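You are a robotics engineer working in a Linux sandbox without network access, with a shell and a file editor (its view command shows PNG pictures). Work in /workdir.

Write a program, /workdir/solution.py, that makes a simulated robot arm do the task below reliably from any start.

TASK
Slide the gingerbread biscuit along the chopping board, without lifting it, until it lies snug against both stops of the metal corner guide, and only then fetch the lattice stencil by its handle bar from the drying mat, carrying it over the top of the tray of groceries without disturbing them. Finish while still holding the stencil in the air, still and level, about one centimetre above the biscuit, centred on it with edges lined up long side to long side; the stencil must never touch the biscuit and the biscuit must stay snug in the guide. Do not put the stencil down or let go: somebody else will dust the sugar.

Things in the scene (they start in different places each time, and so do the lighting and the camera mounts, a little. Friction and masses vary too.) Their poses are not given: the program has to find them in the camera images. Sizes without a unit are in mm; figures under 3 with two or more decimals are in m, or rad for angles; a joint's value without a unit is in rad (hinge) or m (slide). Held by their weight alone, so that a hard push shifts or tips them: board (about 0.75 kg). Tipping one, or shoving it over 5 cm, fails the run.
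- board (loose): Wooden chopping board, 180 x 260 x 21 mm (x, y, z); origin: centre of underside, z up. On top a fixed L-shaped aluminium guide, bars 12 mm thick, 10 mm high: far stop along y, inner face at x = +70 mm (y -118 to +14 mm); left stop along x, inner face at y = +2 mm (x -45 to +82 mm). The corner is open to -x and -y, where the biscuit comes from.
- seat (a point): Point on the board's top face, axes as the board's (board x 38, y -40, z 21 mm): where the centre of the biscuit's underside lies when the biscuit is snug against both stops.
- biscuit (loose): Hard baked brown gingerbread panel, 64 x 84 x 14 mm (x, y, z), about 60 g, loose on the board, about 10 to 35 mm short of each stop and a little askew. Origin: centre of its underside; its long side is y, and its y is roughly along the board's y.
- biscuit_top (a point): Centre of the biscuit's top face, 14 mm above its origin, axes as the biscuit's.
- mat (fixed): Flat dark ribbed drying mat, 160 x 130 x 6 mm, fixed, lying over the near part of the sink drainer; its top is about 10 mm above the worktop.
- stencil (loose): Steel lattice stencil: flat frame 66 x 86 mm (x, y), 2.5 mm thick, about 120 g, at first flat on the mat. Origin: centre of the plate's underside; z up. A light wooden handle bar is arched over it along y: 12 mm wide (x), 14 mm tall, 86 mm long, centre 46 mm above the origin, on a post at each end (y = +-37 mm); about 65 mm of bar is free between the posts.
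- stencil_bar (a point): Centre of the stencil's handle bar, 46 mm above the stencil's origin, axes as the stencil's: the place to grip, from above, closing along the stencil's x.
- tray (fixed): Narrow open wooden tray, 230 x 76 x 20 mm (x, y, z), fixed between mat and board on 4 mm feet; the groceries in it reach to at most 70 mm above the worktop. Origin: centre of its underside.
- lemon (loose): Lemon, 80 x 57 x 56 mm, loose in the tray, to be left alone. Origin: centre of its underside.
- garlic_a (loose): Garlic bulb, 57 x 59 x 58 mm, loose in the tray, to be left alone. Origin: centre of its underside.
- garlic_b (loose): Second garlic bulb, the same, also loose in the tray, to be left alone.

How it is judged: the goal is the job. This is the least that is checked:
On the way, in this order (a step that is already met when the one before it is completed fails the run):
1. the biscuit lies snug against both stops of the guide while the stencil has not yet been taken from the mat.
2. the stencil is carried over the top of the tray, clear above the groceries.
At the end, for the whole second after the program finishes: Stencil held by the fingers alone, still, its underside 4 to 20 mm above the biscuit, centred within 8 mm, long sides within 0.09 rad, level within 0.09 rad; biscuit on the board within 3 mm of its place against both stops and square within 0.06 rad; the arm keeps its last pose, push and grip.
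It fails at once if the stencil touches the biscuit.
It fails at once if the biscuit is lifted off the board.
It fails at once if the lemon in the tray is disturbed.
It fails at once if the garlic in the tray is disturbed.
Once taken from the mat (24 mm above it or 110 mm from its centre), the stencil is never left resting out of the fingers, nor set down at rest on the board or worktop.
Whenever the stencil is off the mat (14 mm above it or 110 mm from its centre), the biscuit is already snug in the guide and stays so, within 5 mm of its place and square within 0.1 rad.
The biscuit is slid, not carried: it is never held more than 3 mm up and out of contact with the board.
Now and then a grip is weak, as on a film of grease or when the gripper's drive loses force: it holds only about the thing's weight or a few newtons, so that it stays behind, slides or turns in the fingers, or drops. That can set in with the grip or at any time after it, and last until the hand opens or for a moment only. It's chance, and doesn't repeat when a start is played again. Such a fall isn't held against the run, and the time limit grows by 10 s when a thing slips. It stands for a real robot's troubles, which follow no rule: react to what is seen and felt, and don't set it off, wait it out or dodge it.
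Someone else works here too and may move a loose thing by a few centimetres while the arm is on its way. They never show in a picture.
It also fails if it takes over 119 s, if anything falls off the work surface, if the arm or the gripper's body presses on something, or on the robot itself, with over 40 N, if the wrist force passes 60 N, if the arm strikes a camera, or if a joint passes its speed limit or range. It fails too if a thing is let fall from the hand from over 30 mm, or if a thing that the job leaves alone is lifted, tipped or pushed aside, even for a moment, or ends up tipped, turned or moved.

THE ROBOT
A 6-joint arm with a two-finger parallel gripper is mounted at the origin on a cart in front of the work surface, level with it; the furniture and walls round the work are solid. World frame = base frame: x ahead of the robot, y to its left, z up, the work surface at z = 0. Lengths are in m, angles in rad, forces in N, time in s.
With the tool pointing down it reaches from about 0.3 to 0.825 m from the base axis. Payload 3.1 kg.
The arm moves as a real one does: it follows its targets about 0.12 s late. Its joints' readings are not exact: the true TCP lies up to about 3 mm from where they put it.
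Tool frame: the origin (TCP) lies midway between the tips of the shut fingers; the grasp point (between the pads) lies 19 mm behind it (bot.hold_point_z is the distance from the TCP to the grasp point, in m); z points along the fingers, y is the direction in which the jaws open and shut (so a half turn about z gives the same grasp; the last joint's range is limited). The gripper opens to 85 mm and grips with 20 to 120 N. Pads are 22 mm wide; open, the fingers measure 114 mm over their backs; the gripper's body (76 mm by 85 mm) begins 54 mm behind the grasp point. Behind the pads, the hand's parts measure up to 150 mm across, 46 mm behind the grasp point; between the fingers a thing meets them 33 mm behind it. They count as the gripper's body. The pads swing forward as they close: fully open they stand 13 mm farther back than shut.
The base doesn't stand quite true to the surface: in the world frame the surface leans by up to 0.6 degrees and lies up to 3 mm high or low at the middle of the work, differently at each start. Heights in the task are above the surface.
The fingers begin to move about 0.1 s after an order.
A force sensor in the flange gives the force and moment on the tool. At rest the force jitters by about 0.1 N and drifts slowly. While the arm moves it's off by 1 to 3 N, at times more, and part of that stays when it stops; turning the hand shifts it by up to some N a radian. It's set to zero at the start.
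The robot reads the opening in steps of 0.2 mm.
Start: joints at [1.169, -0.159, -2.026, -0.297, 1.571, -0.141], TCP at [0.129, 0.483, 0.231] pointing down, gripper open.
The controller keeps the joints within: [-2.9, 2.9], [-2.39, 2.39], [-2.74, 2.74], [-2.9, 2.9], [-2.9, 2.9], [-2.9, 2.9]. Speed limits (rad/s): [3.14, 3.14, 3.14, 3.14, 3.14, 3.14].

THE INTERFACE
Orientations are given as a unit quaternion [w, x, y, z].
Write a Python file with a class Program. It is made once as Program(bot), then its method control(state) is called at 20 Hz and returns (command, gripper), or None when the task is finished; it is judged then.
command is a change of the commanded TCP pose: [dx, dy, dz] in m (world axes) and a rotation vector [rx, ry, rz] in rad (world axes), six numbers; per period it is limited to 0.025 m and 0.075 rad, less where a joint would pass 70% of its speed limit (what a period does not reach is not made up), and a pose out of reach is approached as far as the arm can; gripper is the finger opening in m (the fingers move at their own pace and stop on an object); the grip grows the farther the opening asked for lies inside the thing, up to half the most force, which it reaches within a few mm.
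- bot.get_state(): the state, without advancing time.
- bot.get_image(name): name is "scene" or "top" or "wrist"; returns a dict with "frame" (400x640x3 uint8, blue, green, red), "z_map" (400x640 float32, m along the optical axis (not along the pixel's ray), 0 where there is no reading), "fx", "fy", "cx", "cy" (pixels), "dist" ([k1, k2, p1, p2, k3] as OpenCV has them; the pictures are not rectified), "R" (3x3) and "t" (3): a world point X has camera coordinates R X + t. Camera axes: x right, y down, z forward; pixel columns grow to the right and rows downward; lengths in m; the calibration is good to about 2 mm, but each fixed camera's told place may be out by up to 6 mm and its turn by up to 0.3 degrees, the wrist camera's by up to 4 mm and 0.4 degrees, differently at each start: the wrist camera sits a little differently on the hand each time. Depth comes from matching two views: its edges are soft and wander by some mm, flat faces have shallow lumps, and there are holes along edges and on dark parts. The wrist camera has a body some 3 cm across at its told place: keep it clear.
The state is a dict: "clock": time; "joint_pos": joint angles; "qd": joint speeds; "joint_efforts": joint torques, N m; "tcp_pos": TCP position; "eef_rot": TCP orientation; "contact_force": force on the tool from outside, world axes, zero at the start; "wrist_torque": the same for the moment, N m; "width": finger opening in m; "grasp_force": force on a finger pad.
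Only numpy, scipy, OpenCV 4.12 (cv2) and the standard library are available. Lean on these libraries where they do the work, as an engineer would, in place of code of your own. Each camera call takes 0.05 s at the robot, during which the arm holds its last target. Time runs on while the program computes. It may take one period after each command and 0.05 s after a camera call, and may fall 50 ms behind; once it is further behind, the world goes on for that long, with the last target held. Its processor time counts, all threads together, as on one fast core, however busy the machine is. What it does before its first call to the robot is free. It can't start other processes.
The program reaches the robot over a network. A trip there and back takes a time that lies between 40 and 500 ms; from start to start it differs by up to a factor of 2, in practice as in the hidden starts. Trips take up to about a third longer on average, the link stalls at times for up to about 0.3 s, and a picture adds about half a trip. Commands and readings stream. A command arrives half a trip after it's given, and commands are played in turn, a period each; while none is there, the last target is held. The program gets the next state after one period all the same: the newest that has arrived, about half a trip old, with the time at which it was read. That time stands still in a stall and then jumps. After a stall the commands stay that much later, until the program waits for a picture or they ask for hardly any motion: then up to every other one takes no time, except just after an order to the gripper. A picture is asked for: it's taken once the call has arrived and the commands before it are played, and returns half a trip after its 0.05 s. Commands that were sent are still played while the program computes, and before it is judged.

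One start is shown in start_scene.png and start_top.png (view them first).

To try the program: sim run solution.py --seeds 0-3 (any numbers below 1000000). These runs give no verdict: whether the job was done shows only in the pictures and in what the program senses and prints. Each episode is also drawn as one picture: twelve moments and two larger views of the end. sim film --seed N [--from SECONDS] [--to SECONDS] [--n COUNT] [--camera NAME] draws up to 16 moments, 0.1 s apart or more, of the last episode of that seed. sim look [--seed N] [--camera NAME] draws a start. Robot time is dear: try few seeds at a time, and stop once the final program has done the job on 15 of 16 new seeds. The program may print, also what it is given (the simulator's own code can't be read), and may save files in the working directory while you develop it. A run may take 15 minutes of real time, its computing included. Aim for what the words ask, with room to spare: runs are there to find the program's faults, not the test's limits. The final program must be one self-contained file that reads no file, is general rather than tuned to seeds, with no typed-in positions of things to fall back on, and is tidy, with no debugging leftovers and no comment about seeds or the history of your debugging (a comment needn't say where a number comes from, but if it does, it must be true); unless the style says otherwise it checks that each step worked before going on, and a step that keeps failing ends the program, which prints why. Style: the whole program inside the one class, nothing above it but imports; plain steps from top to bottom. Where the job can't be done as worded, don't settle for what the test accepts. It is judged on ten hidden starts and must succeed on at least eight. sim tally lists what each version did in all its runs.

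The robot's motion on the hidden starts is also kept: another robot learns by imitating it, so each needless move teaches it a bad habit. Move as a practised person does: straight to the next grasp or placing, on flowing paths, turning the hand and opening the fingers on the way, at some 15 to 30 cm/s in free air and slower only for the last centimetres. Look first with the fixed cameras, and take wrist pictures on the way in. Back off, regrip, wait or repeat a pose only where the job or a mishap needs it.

View /workdir/start_scene.png

View /workdir/start_top.png

```bash
cd /workdir; ls -la; sim --help; sim run --help; sim film --help; sim look --help; nproc; python3 -c "import cv2,scipy,numpy;print(cv2.__version__,scipy.__version__,numpy.__version__)"; python3 -c "import matplotlib"
```

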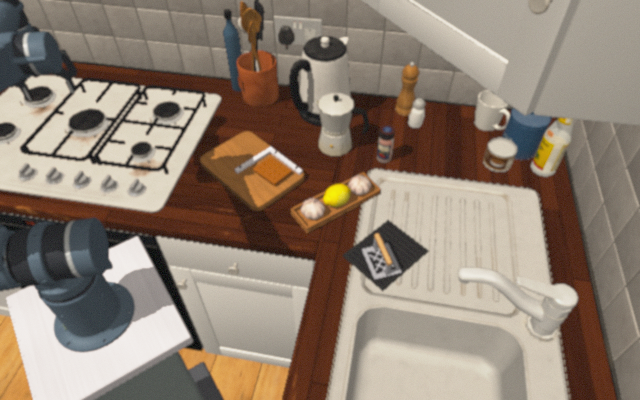

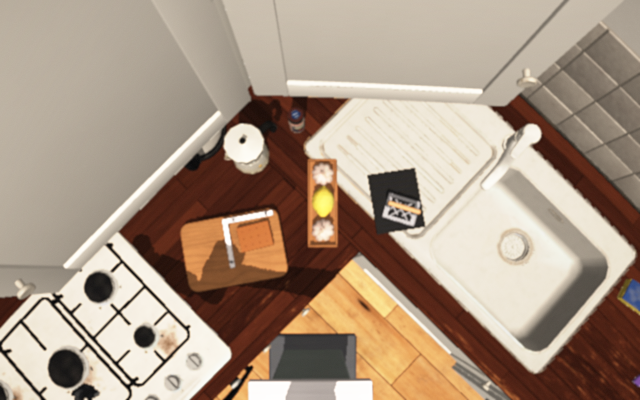

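```text
total 780
drwxr-xr-x  3 agent agent   4096 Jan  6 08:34 .
drwxr-xr-x 23 root  root    4096 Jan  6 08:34 ..
drwxr-xr-x  2 agent agent   4096 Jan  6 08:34 pics
-rw-r--r--  1 agent agent 430681 Jan  1  1970 start_scene.png
-rw-r--r--  1 agent agent 349520 Jan  1  1970 start_top.png
usage: sim [-h] {run,look,film,tally} ...

positional arguments:
  {run,look,film,tally}

options:
  -h, --help            show this help message and exit
usage: sim run [-h] [--seeds SEEDS] [--film] program

positional arguments:
  program

options:
  -h, --help     show this help message and exit
  --seeds SEEDS
  --film
usage: sim film [-h] [--seed SEED] [--from START] [--to STOP] [--n N]
                [--camera CAMERA]

options:
  -h, --help       show this help message and exit
  --seed SEED
  --from START
  --to STOP
  --n N
  --camera CAMERA
usage: sim look [-h] [--seed SEED] [--camera CAMERA]

options:
  -h, --help       show this help message and exit
  --seed SEED
  --camera CAMERA
4
4.12.0 1.16.1 2.3.5
Traceback (most recent call last):
  File "<string>", line 1, in <module>
    import matplotlib
ModuleNotFoundError: No module named 'matplotlib'
```

```bash
cd /workdir; mkdir -p data; cat > cap.py <<'E'
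import numpy as np, pickle, time, os
class Program:
    def __init__(s, bot):
        s.bot=bot
        print([a for a in dir(bot) if not a.startswith('_')], bot.hold_point_z)
    def control(s, st):
        d={'st':st}
        for n in ('top','scene','wrist'):
            d[n]=s.bot.get_image(n); print(n, s.bot.get_state()['clock'])
        print(st)
        k=len(os.listdir('/workdir/data'))
        pickle.dump(d,open(f'/workdir/data/start{k}.pkl','wb'))
        for n in ('top','scene','wrist'):
            print(n,{k:v for k,v in d[n].items() if k not in('frame','z_map')}, -d[n]['R'].T@d[n]['t'])
        return None
E
sim run cap.py --seeds 0-5; ls data pics
```

```text
seed 0: ran (3.06 s)
  peaks (forces smoothed over 0.04 s; joint_speed as a share of its limit): {'wrist_N': 0.09, 'joint_speed': 0.0}
  printed:
    ['IKError', 'get_image', 'get_state', 'hold_point_z'] 0.0187
    top 0.3917
    scene 1.0
    wrist 1.55
    {'clock': 0.0, 'joint_pos': array([ 1.16997814, -0.15315534, -2.02652313, -0.28920037,  1.57209866,
           -0.14101027]), 'qd': array([ 1.14951127e-03, -1.31402937e-03, -2.50371924e-03, -2.13934102e-03,
           -3.43443657e-03,  4.83540860e-05]), 'joint_efforts': array([-7.75077305e-03, -1.41005119e+01,  2.75240642e+01, -4.61412535e+00,
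            5.47334682e-04,  1.59976860e-03]), 'tcp_pos': array([0.12740097, 0.48157308, 0.22687387]), 'eef_rot': array([ 0.00272298,  0.79273155,  0.6095339 , -0.00614046]), 'contact_force': array([0., 0., 0.]), 'wrist_torque': array([-4.81820628e-05, -6.77937016e-04,  4.10091151e-04]), 'grasp_force': 0.0, 'width': 0.085407}
    top {'fx': 524.3840996302856, 'fy': 524.3840996302856, 'cx': 309.7212183360078, 'cy': 201.05062517683857, 'dist': array([-0.14287451,  0.        ,  0.        ,  0.        ,  0.        ]), 'R': array([[ 0.00266008, -0.99998959, -0.00370707],
           [-0.99411772, -0.00224305, -0.10828173],
           [ 0.10827229,  0.0039733 , -0.99411334]]), 't': array([-0.00618454,  0.60188862,  1.31688539])} [ 0.4557824  -0.01006678  1.37428394]
    scene {'fx': 479.154683657728, 'fy': 479.154683657728, 'cx': 320.6137114345894, 'cy': 195.13320782089332, 'dist': array([0.01938337, 0.        , 0.        , 0.        , 0.        ]), 'R': array([[ 0.81175913, -0.58335946, -0.02718212],
           [-0.44005563, -0.58042212, -0.68517239],
           [ 0.38392469,  0.56815659, -0.72787356]]), 't': array([-0.48095448,  0.27707883,  1.05021501])} [ 0.10914582 -0.71643323  0.94119715]
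    wrist {'fx': 355.73624674029054, 'fy': 355.73624674029054, 'cx': 318.8062546323183, 'cy': 195.97323875739912, 'dist': array([0.01399124, 0.        , 0.        , 0.        , 0.        ]), 'R': array([[ 0.96648483, -0.25670592, -0.00302231],
           [-0.24095758, -0.91112944,  0.33433904],
           [-0.08858052, -0.32240536, -0.94244802]]), 't': array([-0.00895991,  0.42485136,  0.54258475])} [0.15909322 0.55972675 0.36928645]
seed 1: ran (2.96 s)
  peaks (forces smoothed over 0.04 s; joint_speed as a share of its limit): {'wrist_N': 0.05, 'joint_speed': 0.0}
  printed:
    ['IKError', 'get_image', 'get_state', 'hold_point_z'] 0.0187
    top 0.3917
    scene 0.9
    wrist 1.4167
    {'clock': 0.0, 'joint_pos': array([ 1.1713793 , -0.15848794, -2.03290213, -0.28943761,  1.57312772,
           -0.14099792]), 'qd': array([-4.18292546e-04, -2.48034245e-04, -3.55756569e-03,  5.63517491e-05,
            4.35055217e-03,  3.09719918e-03]), 'joint_efforts': array([-1.30608054e-01, -2.34188982e+01,  1.82217950e+01, -4.42710517e+00,
            6.62872936e-04,  3.70932213e-03]), 'tcp_pos': array([0.12569578, 0.47992552, 0.22607324]), 'eef_rot': array([ 0.00247892,  0.7923079 ,  0.61007914, -0.00674409]), 'contact_force': array([0., 0., 0.]), 'wrist_torque': array([0.00785768, 0.00523815, 0.00296086]), 'grasp_force': 0.0, 'width': 0.085407}
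    top {'fx': 524.3840996302856, 'fy': 524.3840996302856, 'cx': 309.7212183360078, 'cy': 201.05062517683857, 'dist': array([-0.14287451,  0.        ,  0.        ,  0.        ,  0.        ]), 'R': array([[-0.01920892, -0.99979922,  0.00570347],
           [-0.99694699,  0.01872169, -0.07580372],
           [ 0.07568172, -0.00714217, -0.99710645]]), 't': array([-0.01119532,  0.56914506,  1.3285757 ])} [ 0.46664351 -0.01235952  1.36793856]
    scene {'fx': 479.154683657728, 'fy': 479.154683657728, 'cx': 320.6137114345894, 'cy': 195.13320782089332, 'dist': array([0.01938337, 0.        , 0.        , 0.        , 0.        ]), 'R': array([[ 0.81504214, -0.5793327 , -0.0089401 ],
           [-0.42766955, -0.5911195 , -0.68386877],
           [ 0.39090287,  0.56120528, -0.72955026]]), 't': array([-0.50097392,  0.29664906,  1.02886616])} [ 0.13299589 -0.69228064  0.94899984]
    wrist {'fx': 355.73624674029054, 'fy': 355.73624674029054, 'cx': 318.8062546323183, 'cy': 195.97323875739912, 'dist': array([0.01399124, 0.        , 0.        , 0.        , 0.        ]), 'R': array([[ 0.96683693, -0.25536023, -0.00418397],
           [-0.23923923, -0.91129109,  0.33513152],
           [-0.08939208, -0.32301656, -0.94216206]]), 't': array([-0.00814878,  0.42282746,  0.54134366])} [0.15742729 0.55810099 0.36829655]
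seed 2: ran (2.41 s)
  peaks (forces smoothed over 0.04 s; joint_speed as a share of its limit): {'wrist_N': 0.07, 'joint_speed': 0.0}
  printed:
    ['IKError', 'get_image', 'get_state', 'hold_point_z'] 0.0187
    top 0.2833
    scene 0.6417
    wrist 1.0
    {'clock': 0.0, 'joint_pos': array([ 1.16874415, -0.15849053, -2.03290232, -0.28942928,  1.57281314,
           -0.14099415]), 'qd': array([-0.00081525, -0.00264778,  0.00211874,  0.00150665,  0.0022427 ,
           -0.0032286 ]), 'joint_efforts': array([ 2.00534033e-02, -2.36942816e+01,  1.81804943e+01, -4.42229844e+00,
            2.92618709e-03, -2.80884275e-03]), 'tcp_pos': array([0.12702655, 0.47956216, 0.22607255]), 'eef_rot': array([ 0.00260847,  0.79311163,  0.60903416, -0.00667261]), 'contact_force': array([0., 0., 0.]), 'wrist_torque': array([-0.00012062,  0.00114155,  0.00086083]), 'grasp_force': 0.0, 'width': 0.085407}
    top {'fx': 524.3840996302856, 'fy': 524.3840996302856, 'cx': 309.7212183360078, 'cy': 201.05062517683857, 'dist': array([-0.14287451,  0.        ,  0.        ,  0.        ,  0.        ]), 'R': array([[-0.02929704, -0.99948742, -0.01290662],
           [-0.99383768,  0.03050752, -0.10656433],
           [ 0.10690346,  0.00970507, -0.99422204]]), 't': array([5.70815715e-04, 5.86013587e-01, 1.34029131e+00])} [ 0.43913733 -0.03031491  1.39500268]
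    scene {'fx': 479.154683657728, 'fy': 479.154683657728, 'cx': 320.6137114345894, 'cy': 195.13320782089332, 'dist': array([0.01938337, 0.        , 0.        , 0.        , 0.        ]), 'R': array([[ 8.20636055e-01, -5.71451190e-01, -5.01089981e-05],
           [-4.16037506e-01, -5.97393144e-01, -6.85590421e-01],
           [ 3.91751527e-01,  5.62641065e-01, -7.27987481e-01]]), 't': array([-0.49452536,  0.26136482,  1.05146922])} [ 0.10264824 -0.71805931  0.94462086]
    wrist {'fx': 355.73624674029054, 'fy': 355.73624674029054, 'cx': 318.8062546323183, 'cy': 195.97323875739912, 'dist': array([0.01399124, 0.        , 0.        , 0.        , 0.        ]), 'R': array([[ 0.96616012, -0.2579139 , -0.00387744],
           [-0.24174057, -0.91061295,  0.33517987],
           [-0.08997839, -0.32290009, -0.94214618]]), 't': array([-0.00830256,  0.42279451,  0.5413632 ])} [0.15893918 0.55766703 0.36829887]
seed 3: ran (2.76 s)
  peaks (forces smoothed over 0.04 s; joint_speed as a share of its limit): {'wrist_N': 1.16, 'joint_speed': 0.01}
  printed:
    ['IKError', 'get_image', 'get_state', 'hold_point_z'] 0.0187
    top 0.35
    scene 0.7833
    wrist 1.3
    {'clock': 0.0, 'joint_pos': array([ 1.16466563, -0.15325178, -2.03283209, -0.28944295,  1.57178592,
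           -0.14100078]), 'qd': array([-0.00258753,  0.02754084, -0.02421132,  0.01890673,  0.00064078,
           -0.00215336]), 'joint_efforts': array([ 1.52178874e-01, -1.41140607e+01,  1.81650543e+01, -4.44035093e+00,
            1.30847977e-02, -5.39370507e-04]), 'tcp_pos': array([0.12919209, 0.4789255 , 0.22354082]), 'eef_rot': array([ 0.00430494,  0.79433165,  0.60740716, -0.00867342]), 'contact_force': array([0., 0., 0.]), 'wrist_torque': array([-0.00618591,  0.00096888,  0.00471568]), 'grasp_force': 0.0, 'width': 0.085407}
    top {'fx': 524.3840996302856, 'fy': 524.3840996302856, 'cx': 309.7212183360078, 'cy': 201.05062517683857, 'dist': array([-0.14287451,  0.        ,  0.        ,  0.        ,  0.        ]), 'R': array([[-0.01242223, -0.99990023, -0.00672387],
           [-0.99476836,  0.01303981, -0.10132064],
           [ 0.10139821,  0.00543006, -0.9948311 ]]), 't': array([-0.01022516,  0.58160282,  1.33511508])} [ 0.44305479 -0.02505788  1.38707362]
    scene {'fx': 479.154683657728, 'fy': 479.154683657728, 'cx': 320.6137114345894, 'cy': 195.13320782089332, 'dist': array([0.01938337, 0.        , 0.        , 0.        , 0.        ]), 'R': array([[ 0.83938623, -0.54291243,  0.02601647],
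           [-0.37709566, -0.61615624, -0.69148417],
           [ 0.39144556,  0.57061159, -0.72192298]]), 't': array([-0.49369662,  0.2607031 ,  1.04299262])} [ 0.10443733 -0.70254386  0.94607665]
    wrist {'fx': 355.73624674029054, 'fy': 355.73624674029054, 'cx': 318.8062546323183, 'cy': 195.97323875739912, 'dist': array([0.01399124, 0.        , 0.        , 0.        , 0.        ]), 'R': array([[ 0.96504581, -0.26205654, -0.00359982],
           [-0.24521779, -0.90771275,  0.34047879],
           [-0.09249229, -0.32769489, -0.94024531]]), 't': array([-0.00860053,  0.42147923,  0.54097685])} [0.1616903  0.5576036  0.36511525]
seed 4: ran (3.28 s)
  peaks (forces smoothed over 0.04 s; joint_speed as a share of its limit): {'wrist_N': 1.16, 'joint_speed': 0.01}
  printed:
    ['IKError', 'get_image', 'get_state', 'hold_point_z'] 0.0187
    top 0.4167
    scene 1.1833
    wrist 1.8083
    {'clock': 0.0, 'joint_pos': array([ 1.17350906, -0.15326216, -2.0328173 , -0.2894607 ,  1.57277532,
           -0.14100067]), 'qd': array([ 0.00474755,  0.02760892, -0.02464156,  0.01448533, -0.00187963,
            0.0008095 ]), 'joint_efforts': array([-9.18351209e-02, -1.39189015e+01,  1.82046457e+01, -4.43840006e+00,
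           -4.43076476e-03, -2.12158994e-03]), 'tcp_pos': array([0.12474327, 0.48014694, 0.22355789]), 'eef_rot': array([ 0.00390245,  0.79164094,  0.61090961, -0.00887982]), 'contact_force': array([0., 0., 0.]), 'wrist_torque': array([ 0.00109733, -0.00205238,  0.00960412]), 'grasp_force': 0.0, 'width': 0.085407}
    top {'fx': 524.3840996302856, 'fy': 524.3840996302856, 'cx': 309.7212183360078, 'cy': 201.05062517683857, 'dist': array([-0.14287451,  0.        ,  0.        ,  0.        ,  0.        ]), 'R': array([[-0.03277836, -0.99943711,  0.00714423],
           [-0.99397691,  0.03184972, -0.10485939],
           [ 0.10457283, -0.01053832, -0.9944614 ]]), 't': array([-0.00699547,  0.60650182,  1.31094988])} [ 0.46552978 -0.01249324  1.36733644]
    scene {'fx': 479.154683657728, 'fy': 479.154683657728, 'cx': 320.6137114345894, 'cy': 195.13320782089332, 'dist': array([0.01938337, 0.        , 0.        , 0.        , 0.        ]), 'R': array([[ 0.81678679, -0.57693739, -0.00160859],
           [-0.43297615, -0.61112927, -0.66261049],
           [ 0.38130172,  0.54190798, -0.74896245]]), 't': array([-0.49792294,  0.2796195 ,  1.0534982 ])} [ 0.12606478 -0.68728578  0.97350845]
    wrist {'fx': 355.73624674029054, 'fy': 355.73624674029054, 'cx': 318.8062546323183, 'cy': 195.97323875739912, 'dist': array([0.01399124, 0.        , 0.        , 0.        , 0.        ]), 'R': array([[ 0.96739044, -0.25324831, -0.00458549],
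           [-0.23663431, -0.91008637,  0.34021611],
           [-0.09033235, -0.32803673, -0.9403361 ]]), 't': array([-0.00813525,  0.42162035,  0.54094118])} [0.15650429 0.55909927 0.36518718]
seed 5: ran (3.08 s)
  peaks (forces smoothed over 0.04 s; joint_speed as a share of its limit): {'wrist_N': 0.07, 'joint_speed': 0.0}
  printed:
    ['IKError', 'get_image', 'get_state', 'hold_point_z'] 0.0187
    top 0.5
    scene 1.05
    wrist 1.6167
    {'clock': 0.0, 'joint_pos': array([ 1.16937359, -0.15849516, -2.03290784, -0.28943559,  1.57307005,
           -0.14100653]), 'qd': array([ 8.16799769e-04,  3.22725104e-03, -2.08469300e-03, -4.04660044e-03,
            1.10761158e-03, -7.72731313e-05]), 'joint_efforts': array([-1.27620047e-02, -2.37233389e+01,  1.81769351e+01, -4.41934313e+00,
           -3.90851872e-03,  1.86955464e-03]), 'tcp_pos': array([0.12666953, 0.47966502, 0.22607323]), 'eef_rot': array([ 0.00249736,  0.7929166 ,  0.60928786, -0.00673263]), 'contact_force': array([0., 0., 0.]), 'wrist_torque': array([-0.00924291, -0.00325084, -0.00078855]), 'grasp_force': 0.0, 'width': 0.085407}
    top {'fx': 524.3840996302856, 'fy': 524.3840996302856, 'cx': 309.7212183360078, 'cy': 201.05062517683857, 'dist': array([-0.14287451,  0.        ,  0.        ,  0.        ,  0.        ]), 'R': array([[-0.01980161, -0.99978057, -0.0068347 ],
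           [-0.99304407,  0.02046086, -0.11595185],
           [ 0.11606625,  0.00449112, -0.99323132]]), 't': array([-0.00860557,  0.59122624,  1.33331939])} [ 0.43218993 -0.02668878  1.39278954]
    scene {'fx': 479.154683657728, 'fy': 479.154683657728, 'cx': 320.6137114345894, 'cy': 195.13320782089332, 'dist': array([0.01938337, 0.        , 0.        , 0.        , 0.        ]), 'R': array([[ 0.80253501, -0.5964119 , -0.01517935],
           [-0.43427797, -0.56654311, -0.70030818],
           [ 0.40907237,  0.56861388, -0.71367923]]), 't': array([-0.4913969 ,  0.31479782,  1.01452821])} [ 0.11605751 -0.69160324  0.93704411]
    wrist {'fx': 355.73624674029054, 'fy': 355.73624674029054, 'cx': 318.8062546323183, 'cy': 195.97323875739912, 'dist': array([0.01399124, 0.        , 0.        , 0.        , 0.        ]), 'R': array([[ 0.96632128, -0.2573056 , -0.00412442],
           [-0.2410905 , -0.91079702,  0.33514795],
           [-0.08999195, -0.32286624, -0.94215648]]), 't': array([-0.00818626,  0.42281478,  0.54135004])} [0.15856433 0.55777573 0.36829718]
6 run
data:
start0.pkl
start1.pkl
start2.pkl
start3.pkl
start4.pkl
start5.pkl

pics:
```

```bash
cd /workdir; cat > ortho.py <<'E'
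import numpy as np, cv2, pickle
def proj(im,X):
    c=X@im['R'].T+im['t']; x=c[...,:2]/c[...,2:]; r2=(x**2).sum(-1,keepdims=True)
    x=x*(1+im['dist'][0]*r2); return x*[im['fx'],im['fy']]+[im['cx'],im['cy']]
def cloud(im):
    u,v=np.meshgrid(np.arange(640.),np.arange(400.))
    K=np.array([[im['fx'],0,im['cx']],[0,im['fy'],im['cy']],[0,0,1]])
    n=cv2.undistortPoints(np.stack([u,v],-1).reshape(-1,1,2),K,im['dist']).reshape(400,640,2)
    z=im['z_map'][...,None]
    return (np.concatenate([n*z,z],-1)-im['t'])@im['R']
def ortho(im,z,x0=.75,x1=.3,y0=.45,y1=-.4,r=.001):
    xs=np.arange(x0,x1,-r); ys=np.arange(y0,y1,-r)
    Y,X=np.meshgrid(ys,xs); p=proj(im,np.stack([X,Y,X*0+z],-1)).astype(np.float32)
    col=cv2.remap(im['frame'],p[...,0],p[...,1],cv2.INTER_CUBIC)
    Z=cloud(im)[...,2].astype(np.float32); Z[im['z_map']==0]=-1
    h=cv2.remap(Z,p[...,0],p[...,1],cv2.INTER_NEAREST)
    hc=cv2.applyColorMap(np.clip((h+.01)/.08*255,0,255).astype(np.uint8),cv2.COLORMAP_TURBO); hc[h<-.9]=0
    return col,hc
if __name__=='__main__':
  for n in('top','scene'):
    rows=[]
    for k in range(6):
        d=pickle.load(open(f'data/start{k}.pkl','rb'))
        rows.append(np.hstack(ortho(d[n],.025)))
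    cv2.imwrite(f'o_{n}a.png',np.vstack(rows[:3]));cv2.imwrite(f'o_{n}b.png',np.vstack(rows[3:]))
  cv2.imwrite('w.png',d['wrist']['frame'])
E
python3 ortho.py
```

View /workdir/o_topa.png

View /workdir/o_topb.png

View /workdir/o_scenea.png

View /workdir/w.png

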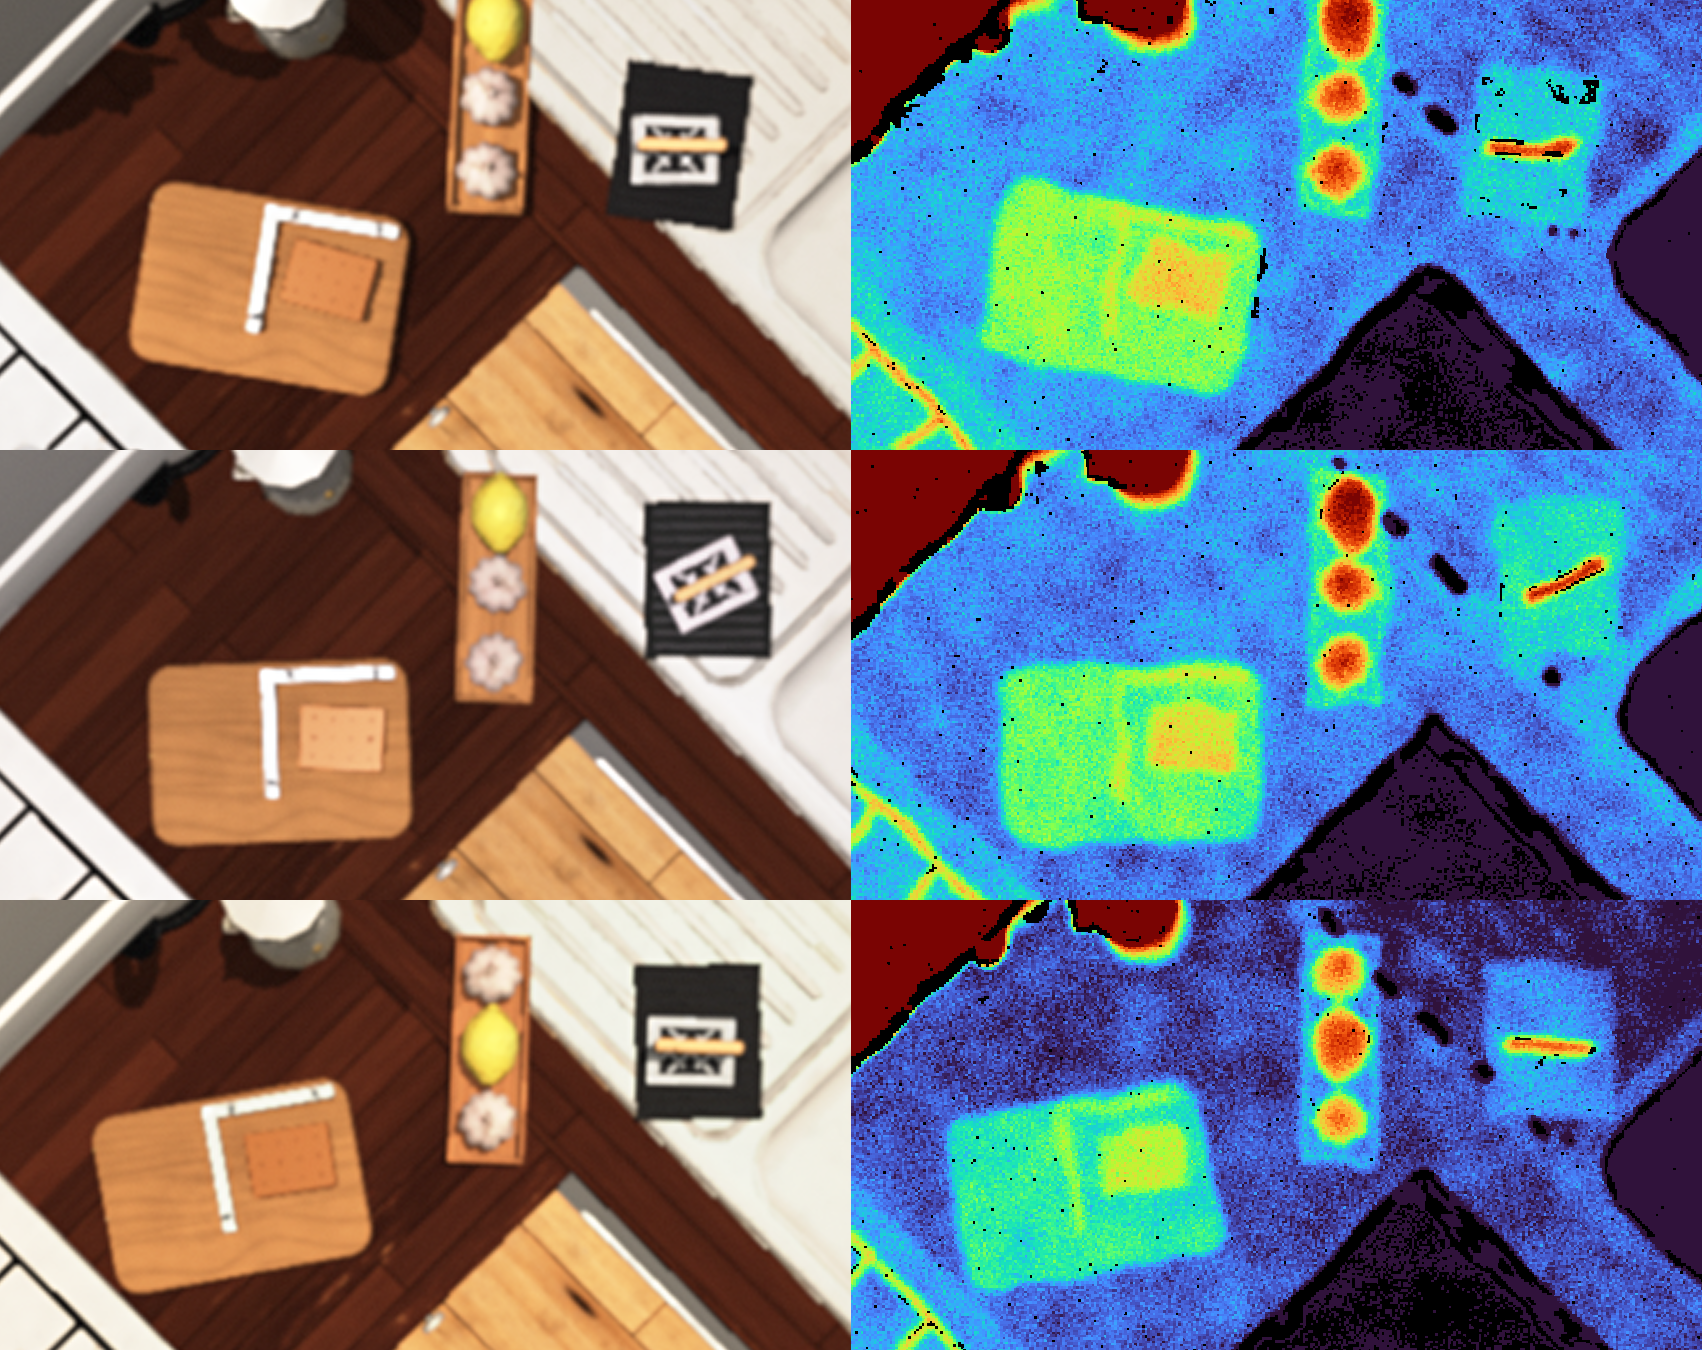

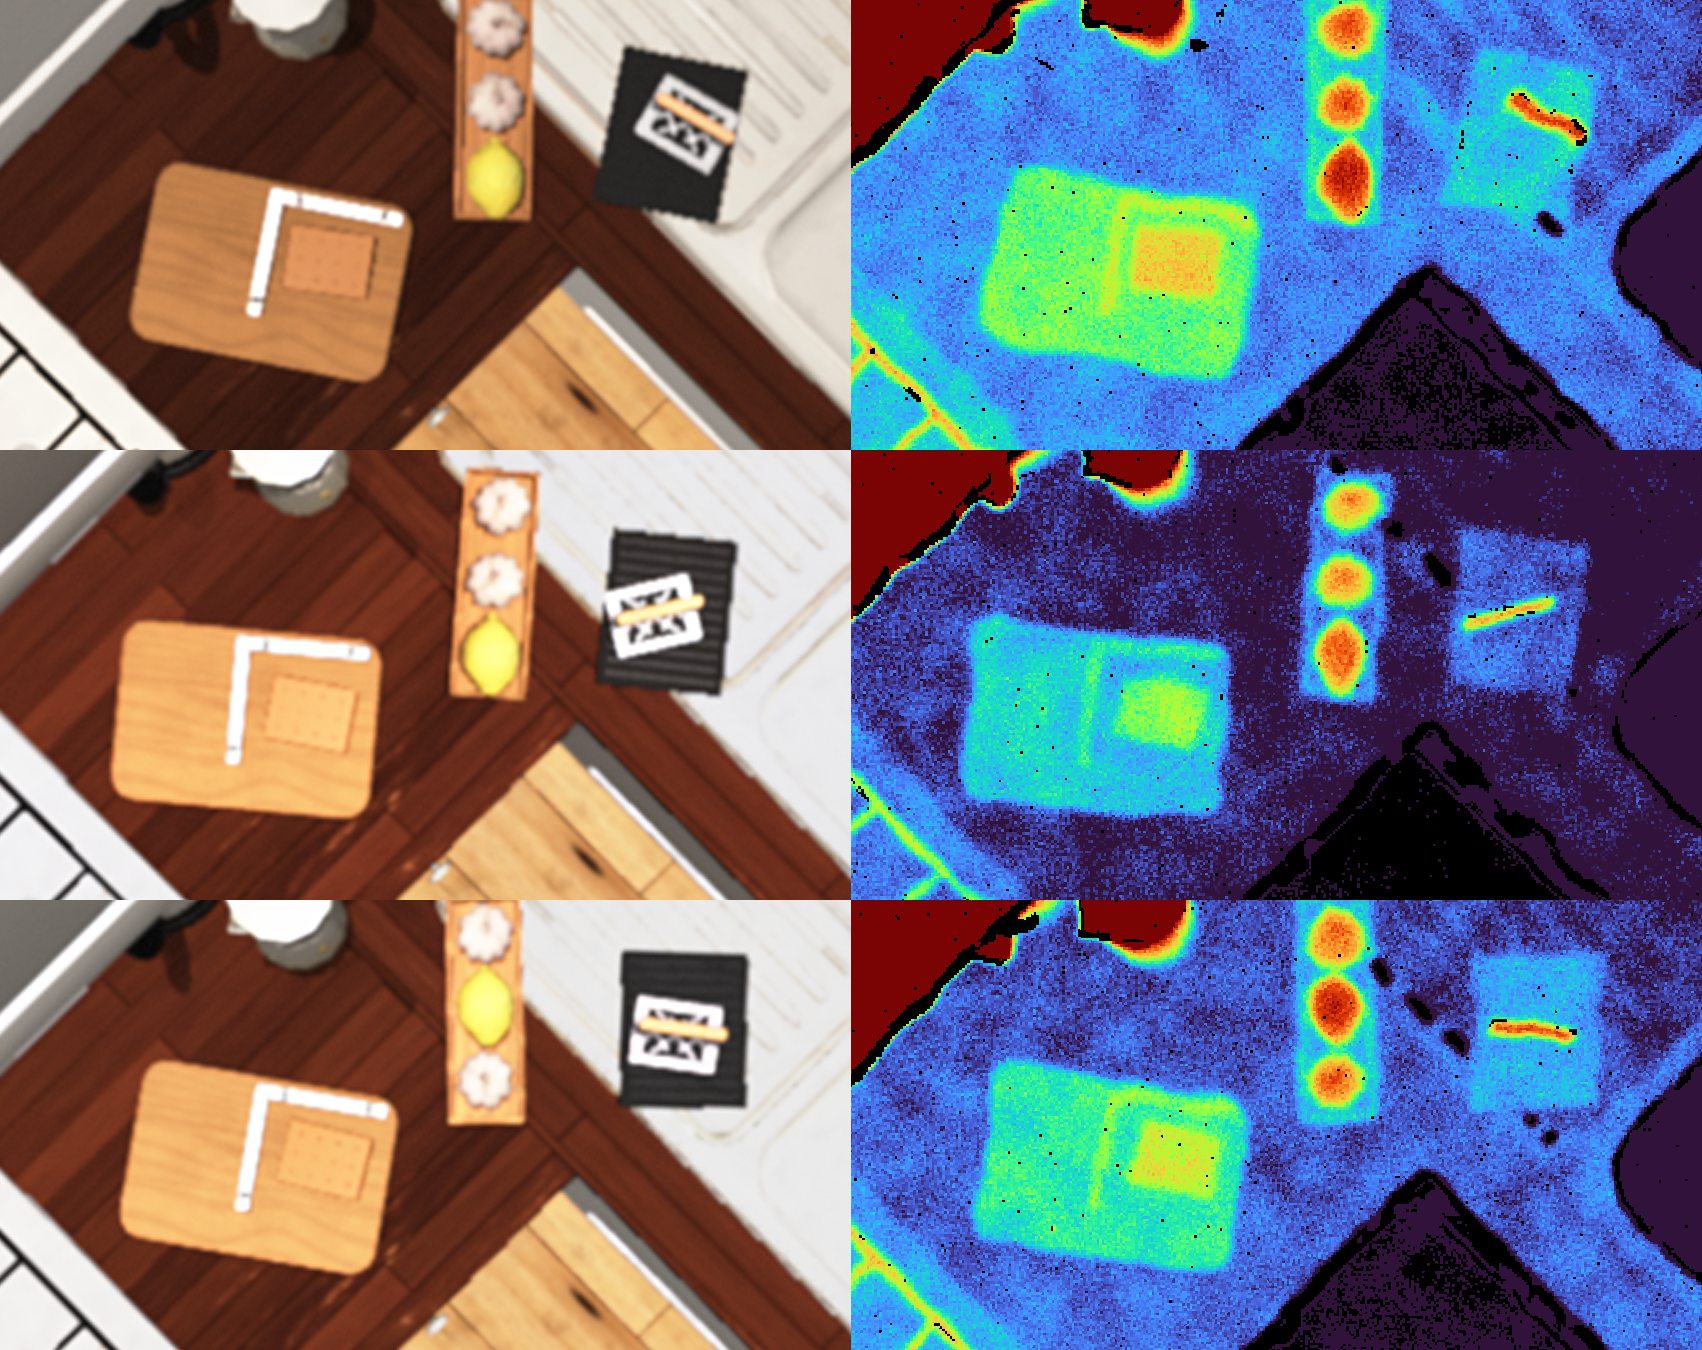

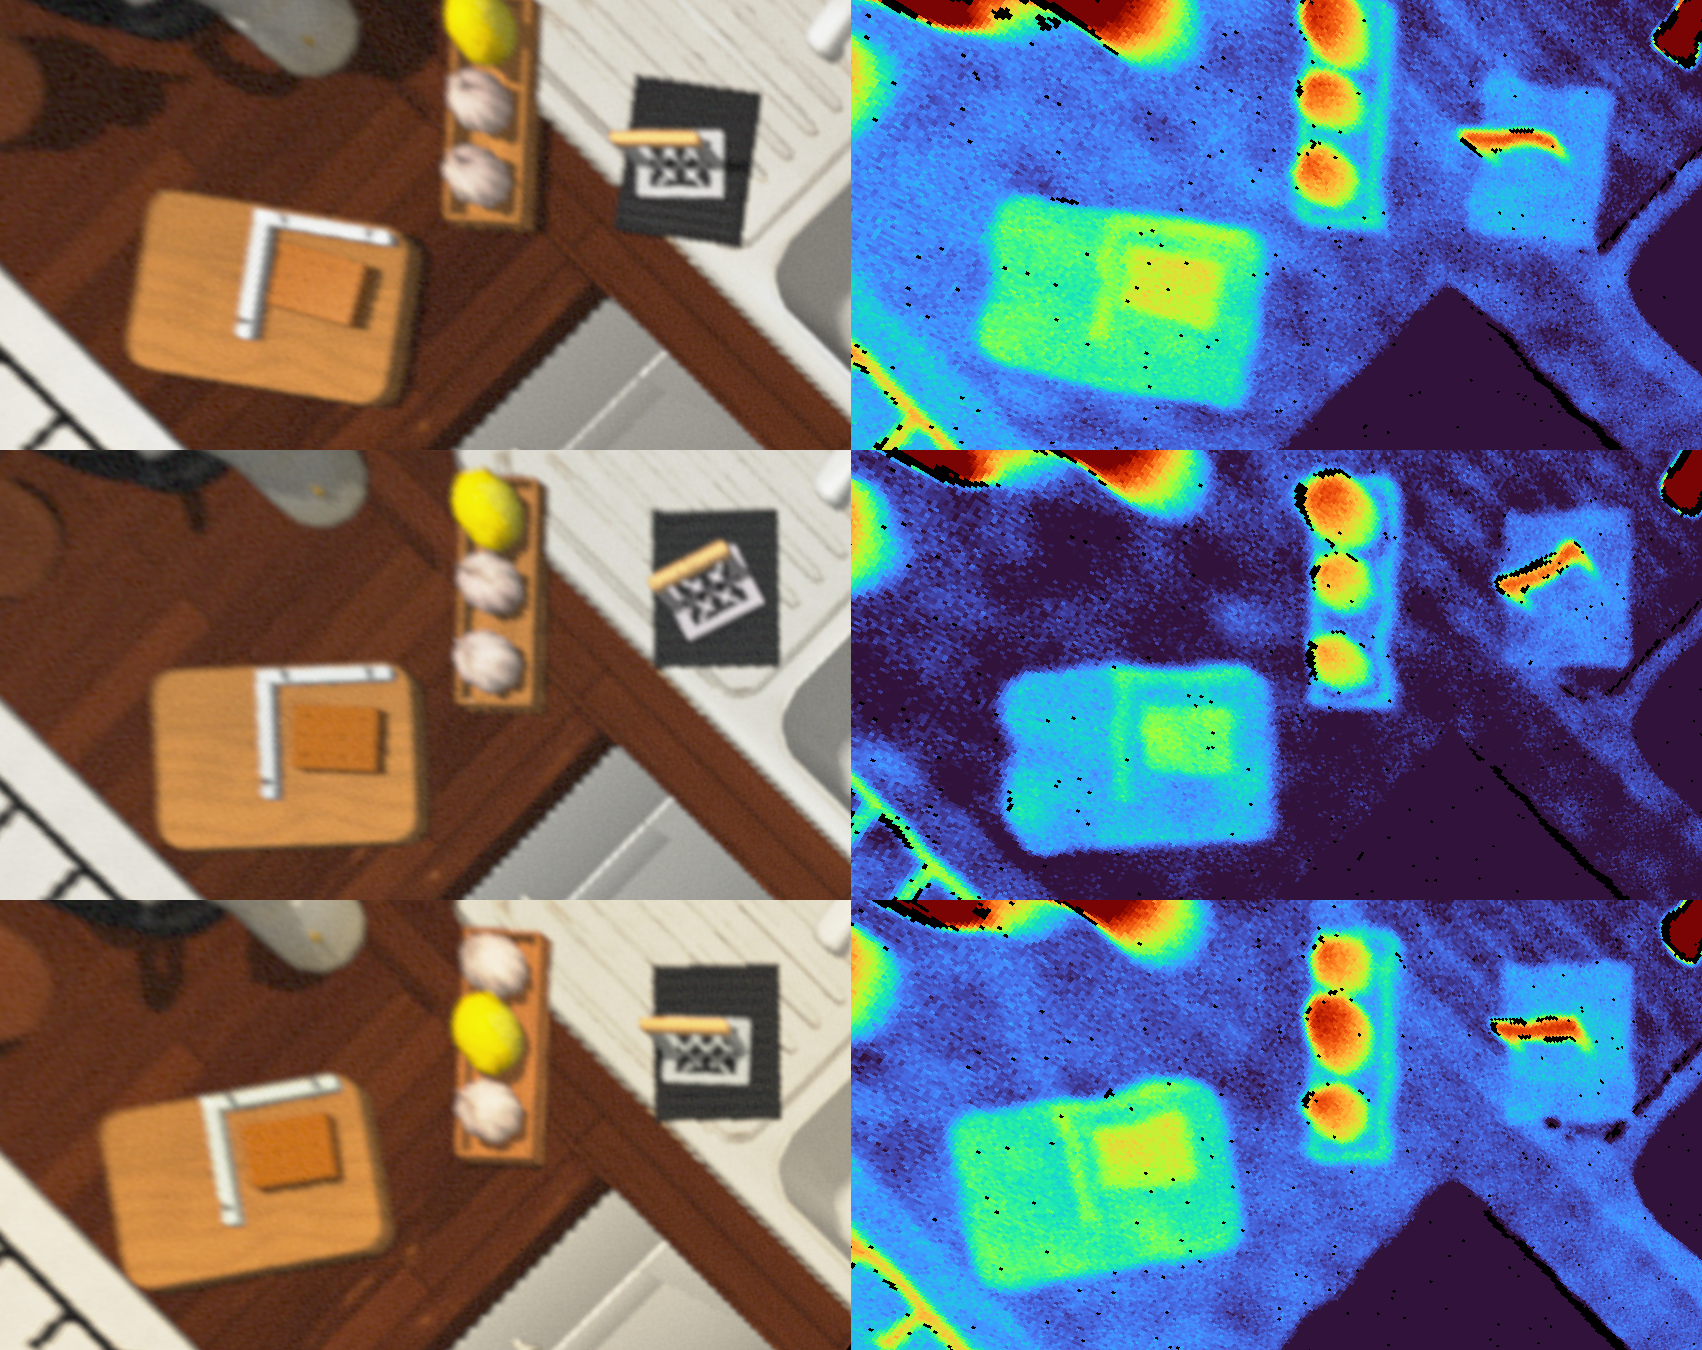

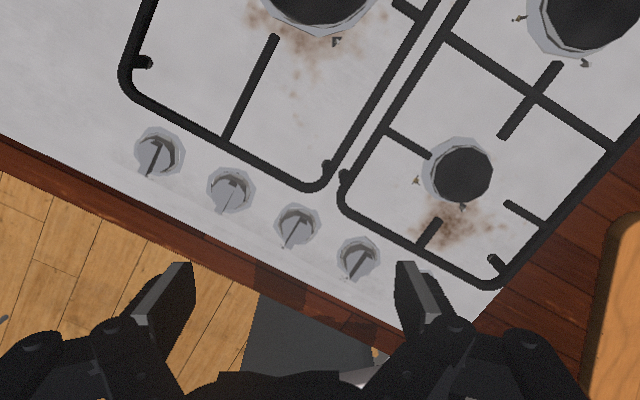

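```bash
cd /workdir; cat > t1.py <<'E'
from ortho import *
from scipy.spatial.transform import Rotation as Ro
np.set_printoptions(precision=4,suppress=True)
ims=[]
for k in range(6):
    d=pickle.load(open(f'data/start{k}.pkl','rb'))
    st=d['st'];w=d['wrist'];R=Ro.from_quat(st['eef_rot'],scalar_first=True).as_matrix()
    print(R.T@(-w['R'].T@w['t']-st['tcp_pos']), Ro.from_matrix(w['R']@R).as_rotvec())
    z=w['z_map'];zc=cv2.applyColorMap(np.clip((z-.08)/.15*255,0,255).astype(np.uint8),cv2.COLORMAP_TURBO);zc[z==0]=0
    ims.append(cv2.resize(np.hstack([w['frame'][240:360,110:480],zc[240:360,110:480]]),None,fx=2,fy=2,interpolation=cv2.INTER_NEAREST))
cv2.imwrite('w.png',np.vstack(ims))
P=np.vstack([cloud(d[n])[d[n]['z_map']>0] for n in('top','scene')])
H=np.full((300,400),9.)
P=P[P[:,2]>.09]
i=((1.2-P[:,0])/.004).astype(int);j=((.8-P[:,1])/.004).astype(int);ok=(i>=0)&(i<300)&(j>=0)&(j<400)
H=np.zeros((300,400));np.maximum.at(H,(i[ok],j[ok]),P[ok,2])
c=cv2.applyColorMap(np.clip(H/.8*255,0,255).astype(np.uint8),cv2.COLORMAP_TURBO);c=cv2.resize(c,None,fx=3,fy=3,interpolation=0)
for x in np.arange(0,1.2,.1): cv2.putText(c,'%.1f'%x,(0,int((1.2-x)/.004*3)),0,.5,(255,255,255));cv2.line(c,(0,int((1.2-x)/.004*3)),(1200,int((1.2-x)/.004*3)),(90,90,90))
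for y in np.arange(-.8,.8,.1): cv2.putText(c,'%.1f'%y,(int((.8-y)/.004*3),890),0,.5,(255,255,255));cv2.line(c,(int((.8-y)/.004*3),0),(int((.8-y)/.004*3),900),(90,90,90))
cv2.imwrite('h.png',c)
E
python3 t1.py
```

View /workdir/w.png

View /workdir/h.png

```text
[ 0.0817  0.0101 -0.1434] [ 0.2575  0.2573 -1.5552]
[ 0.0817  0.0102 -0.1432] [ 0.2578  0.2577 -1.5554]
[ 0.0817  0.0101 -0.1434] [ 0.2575  0.2573 -1.5552]
[ 0.0818  0.0101 -0.1435] [ 0.2574  0.2571 -1.5552]
[ 0.0817  0.0101 -0.1434] [ 0.2576  0.2573 -1.5552]
[ 0.0817  0.01   -0.1432] [ 0.2578  0.2575 -1.5551]
```

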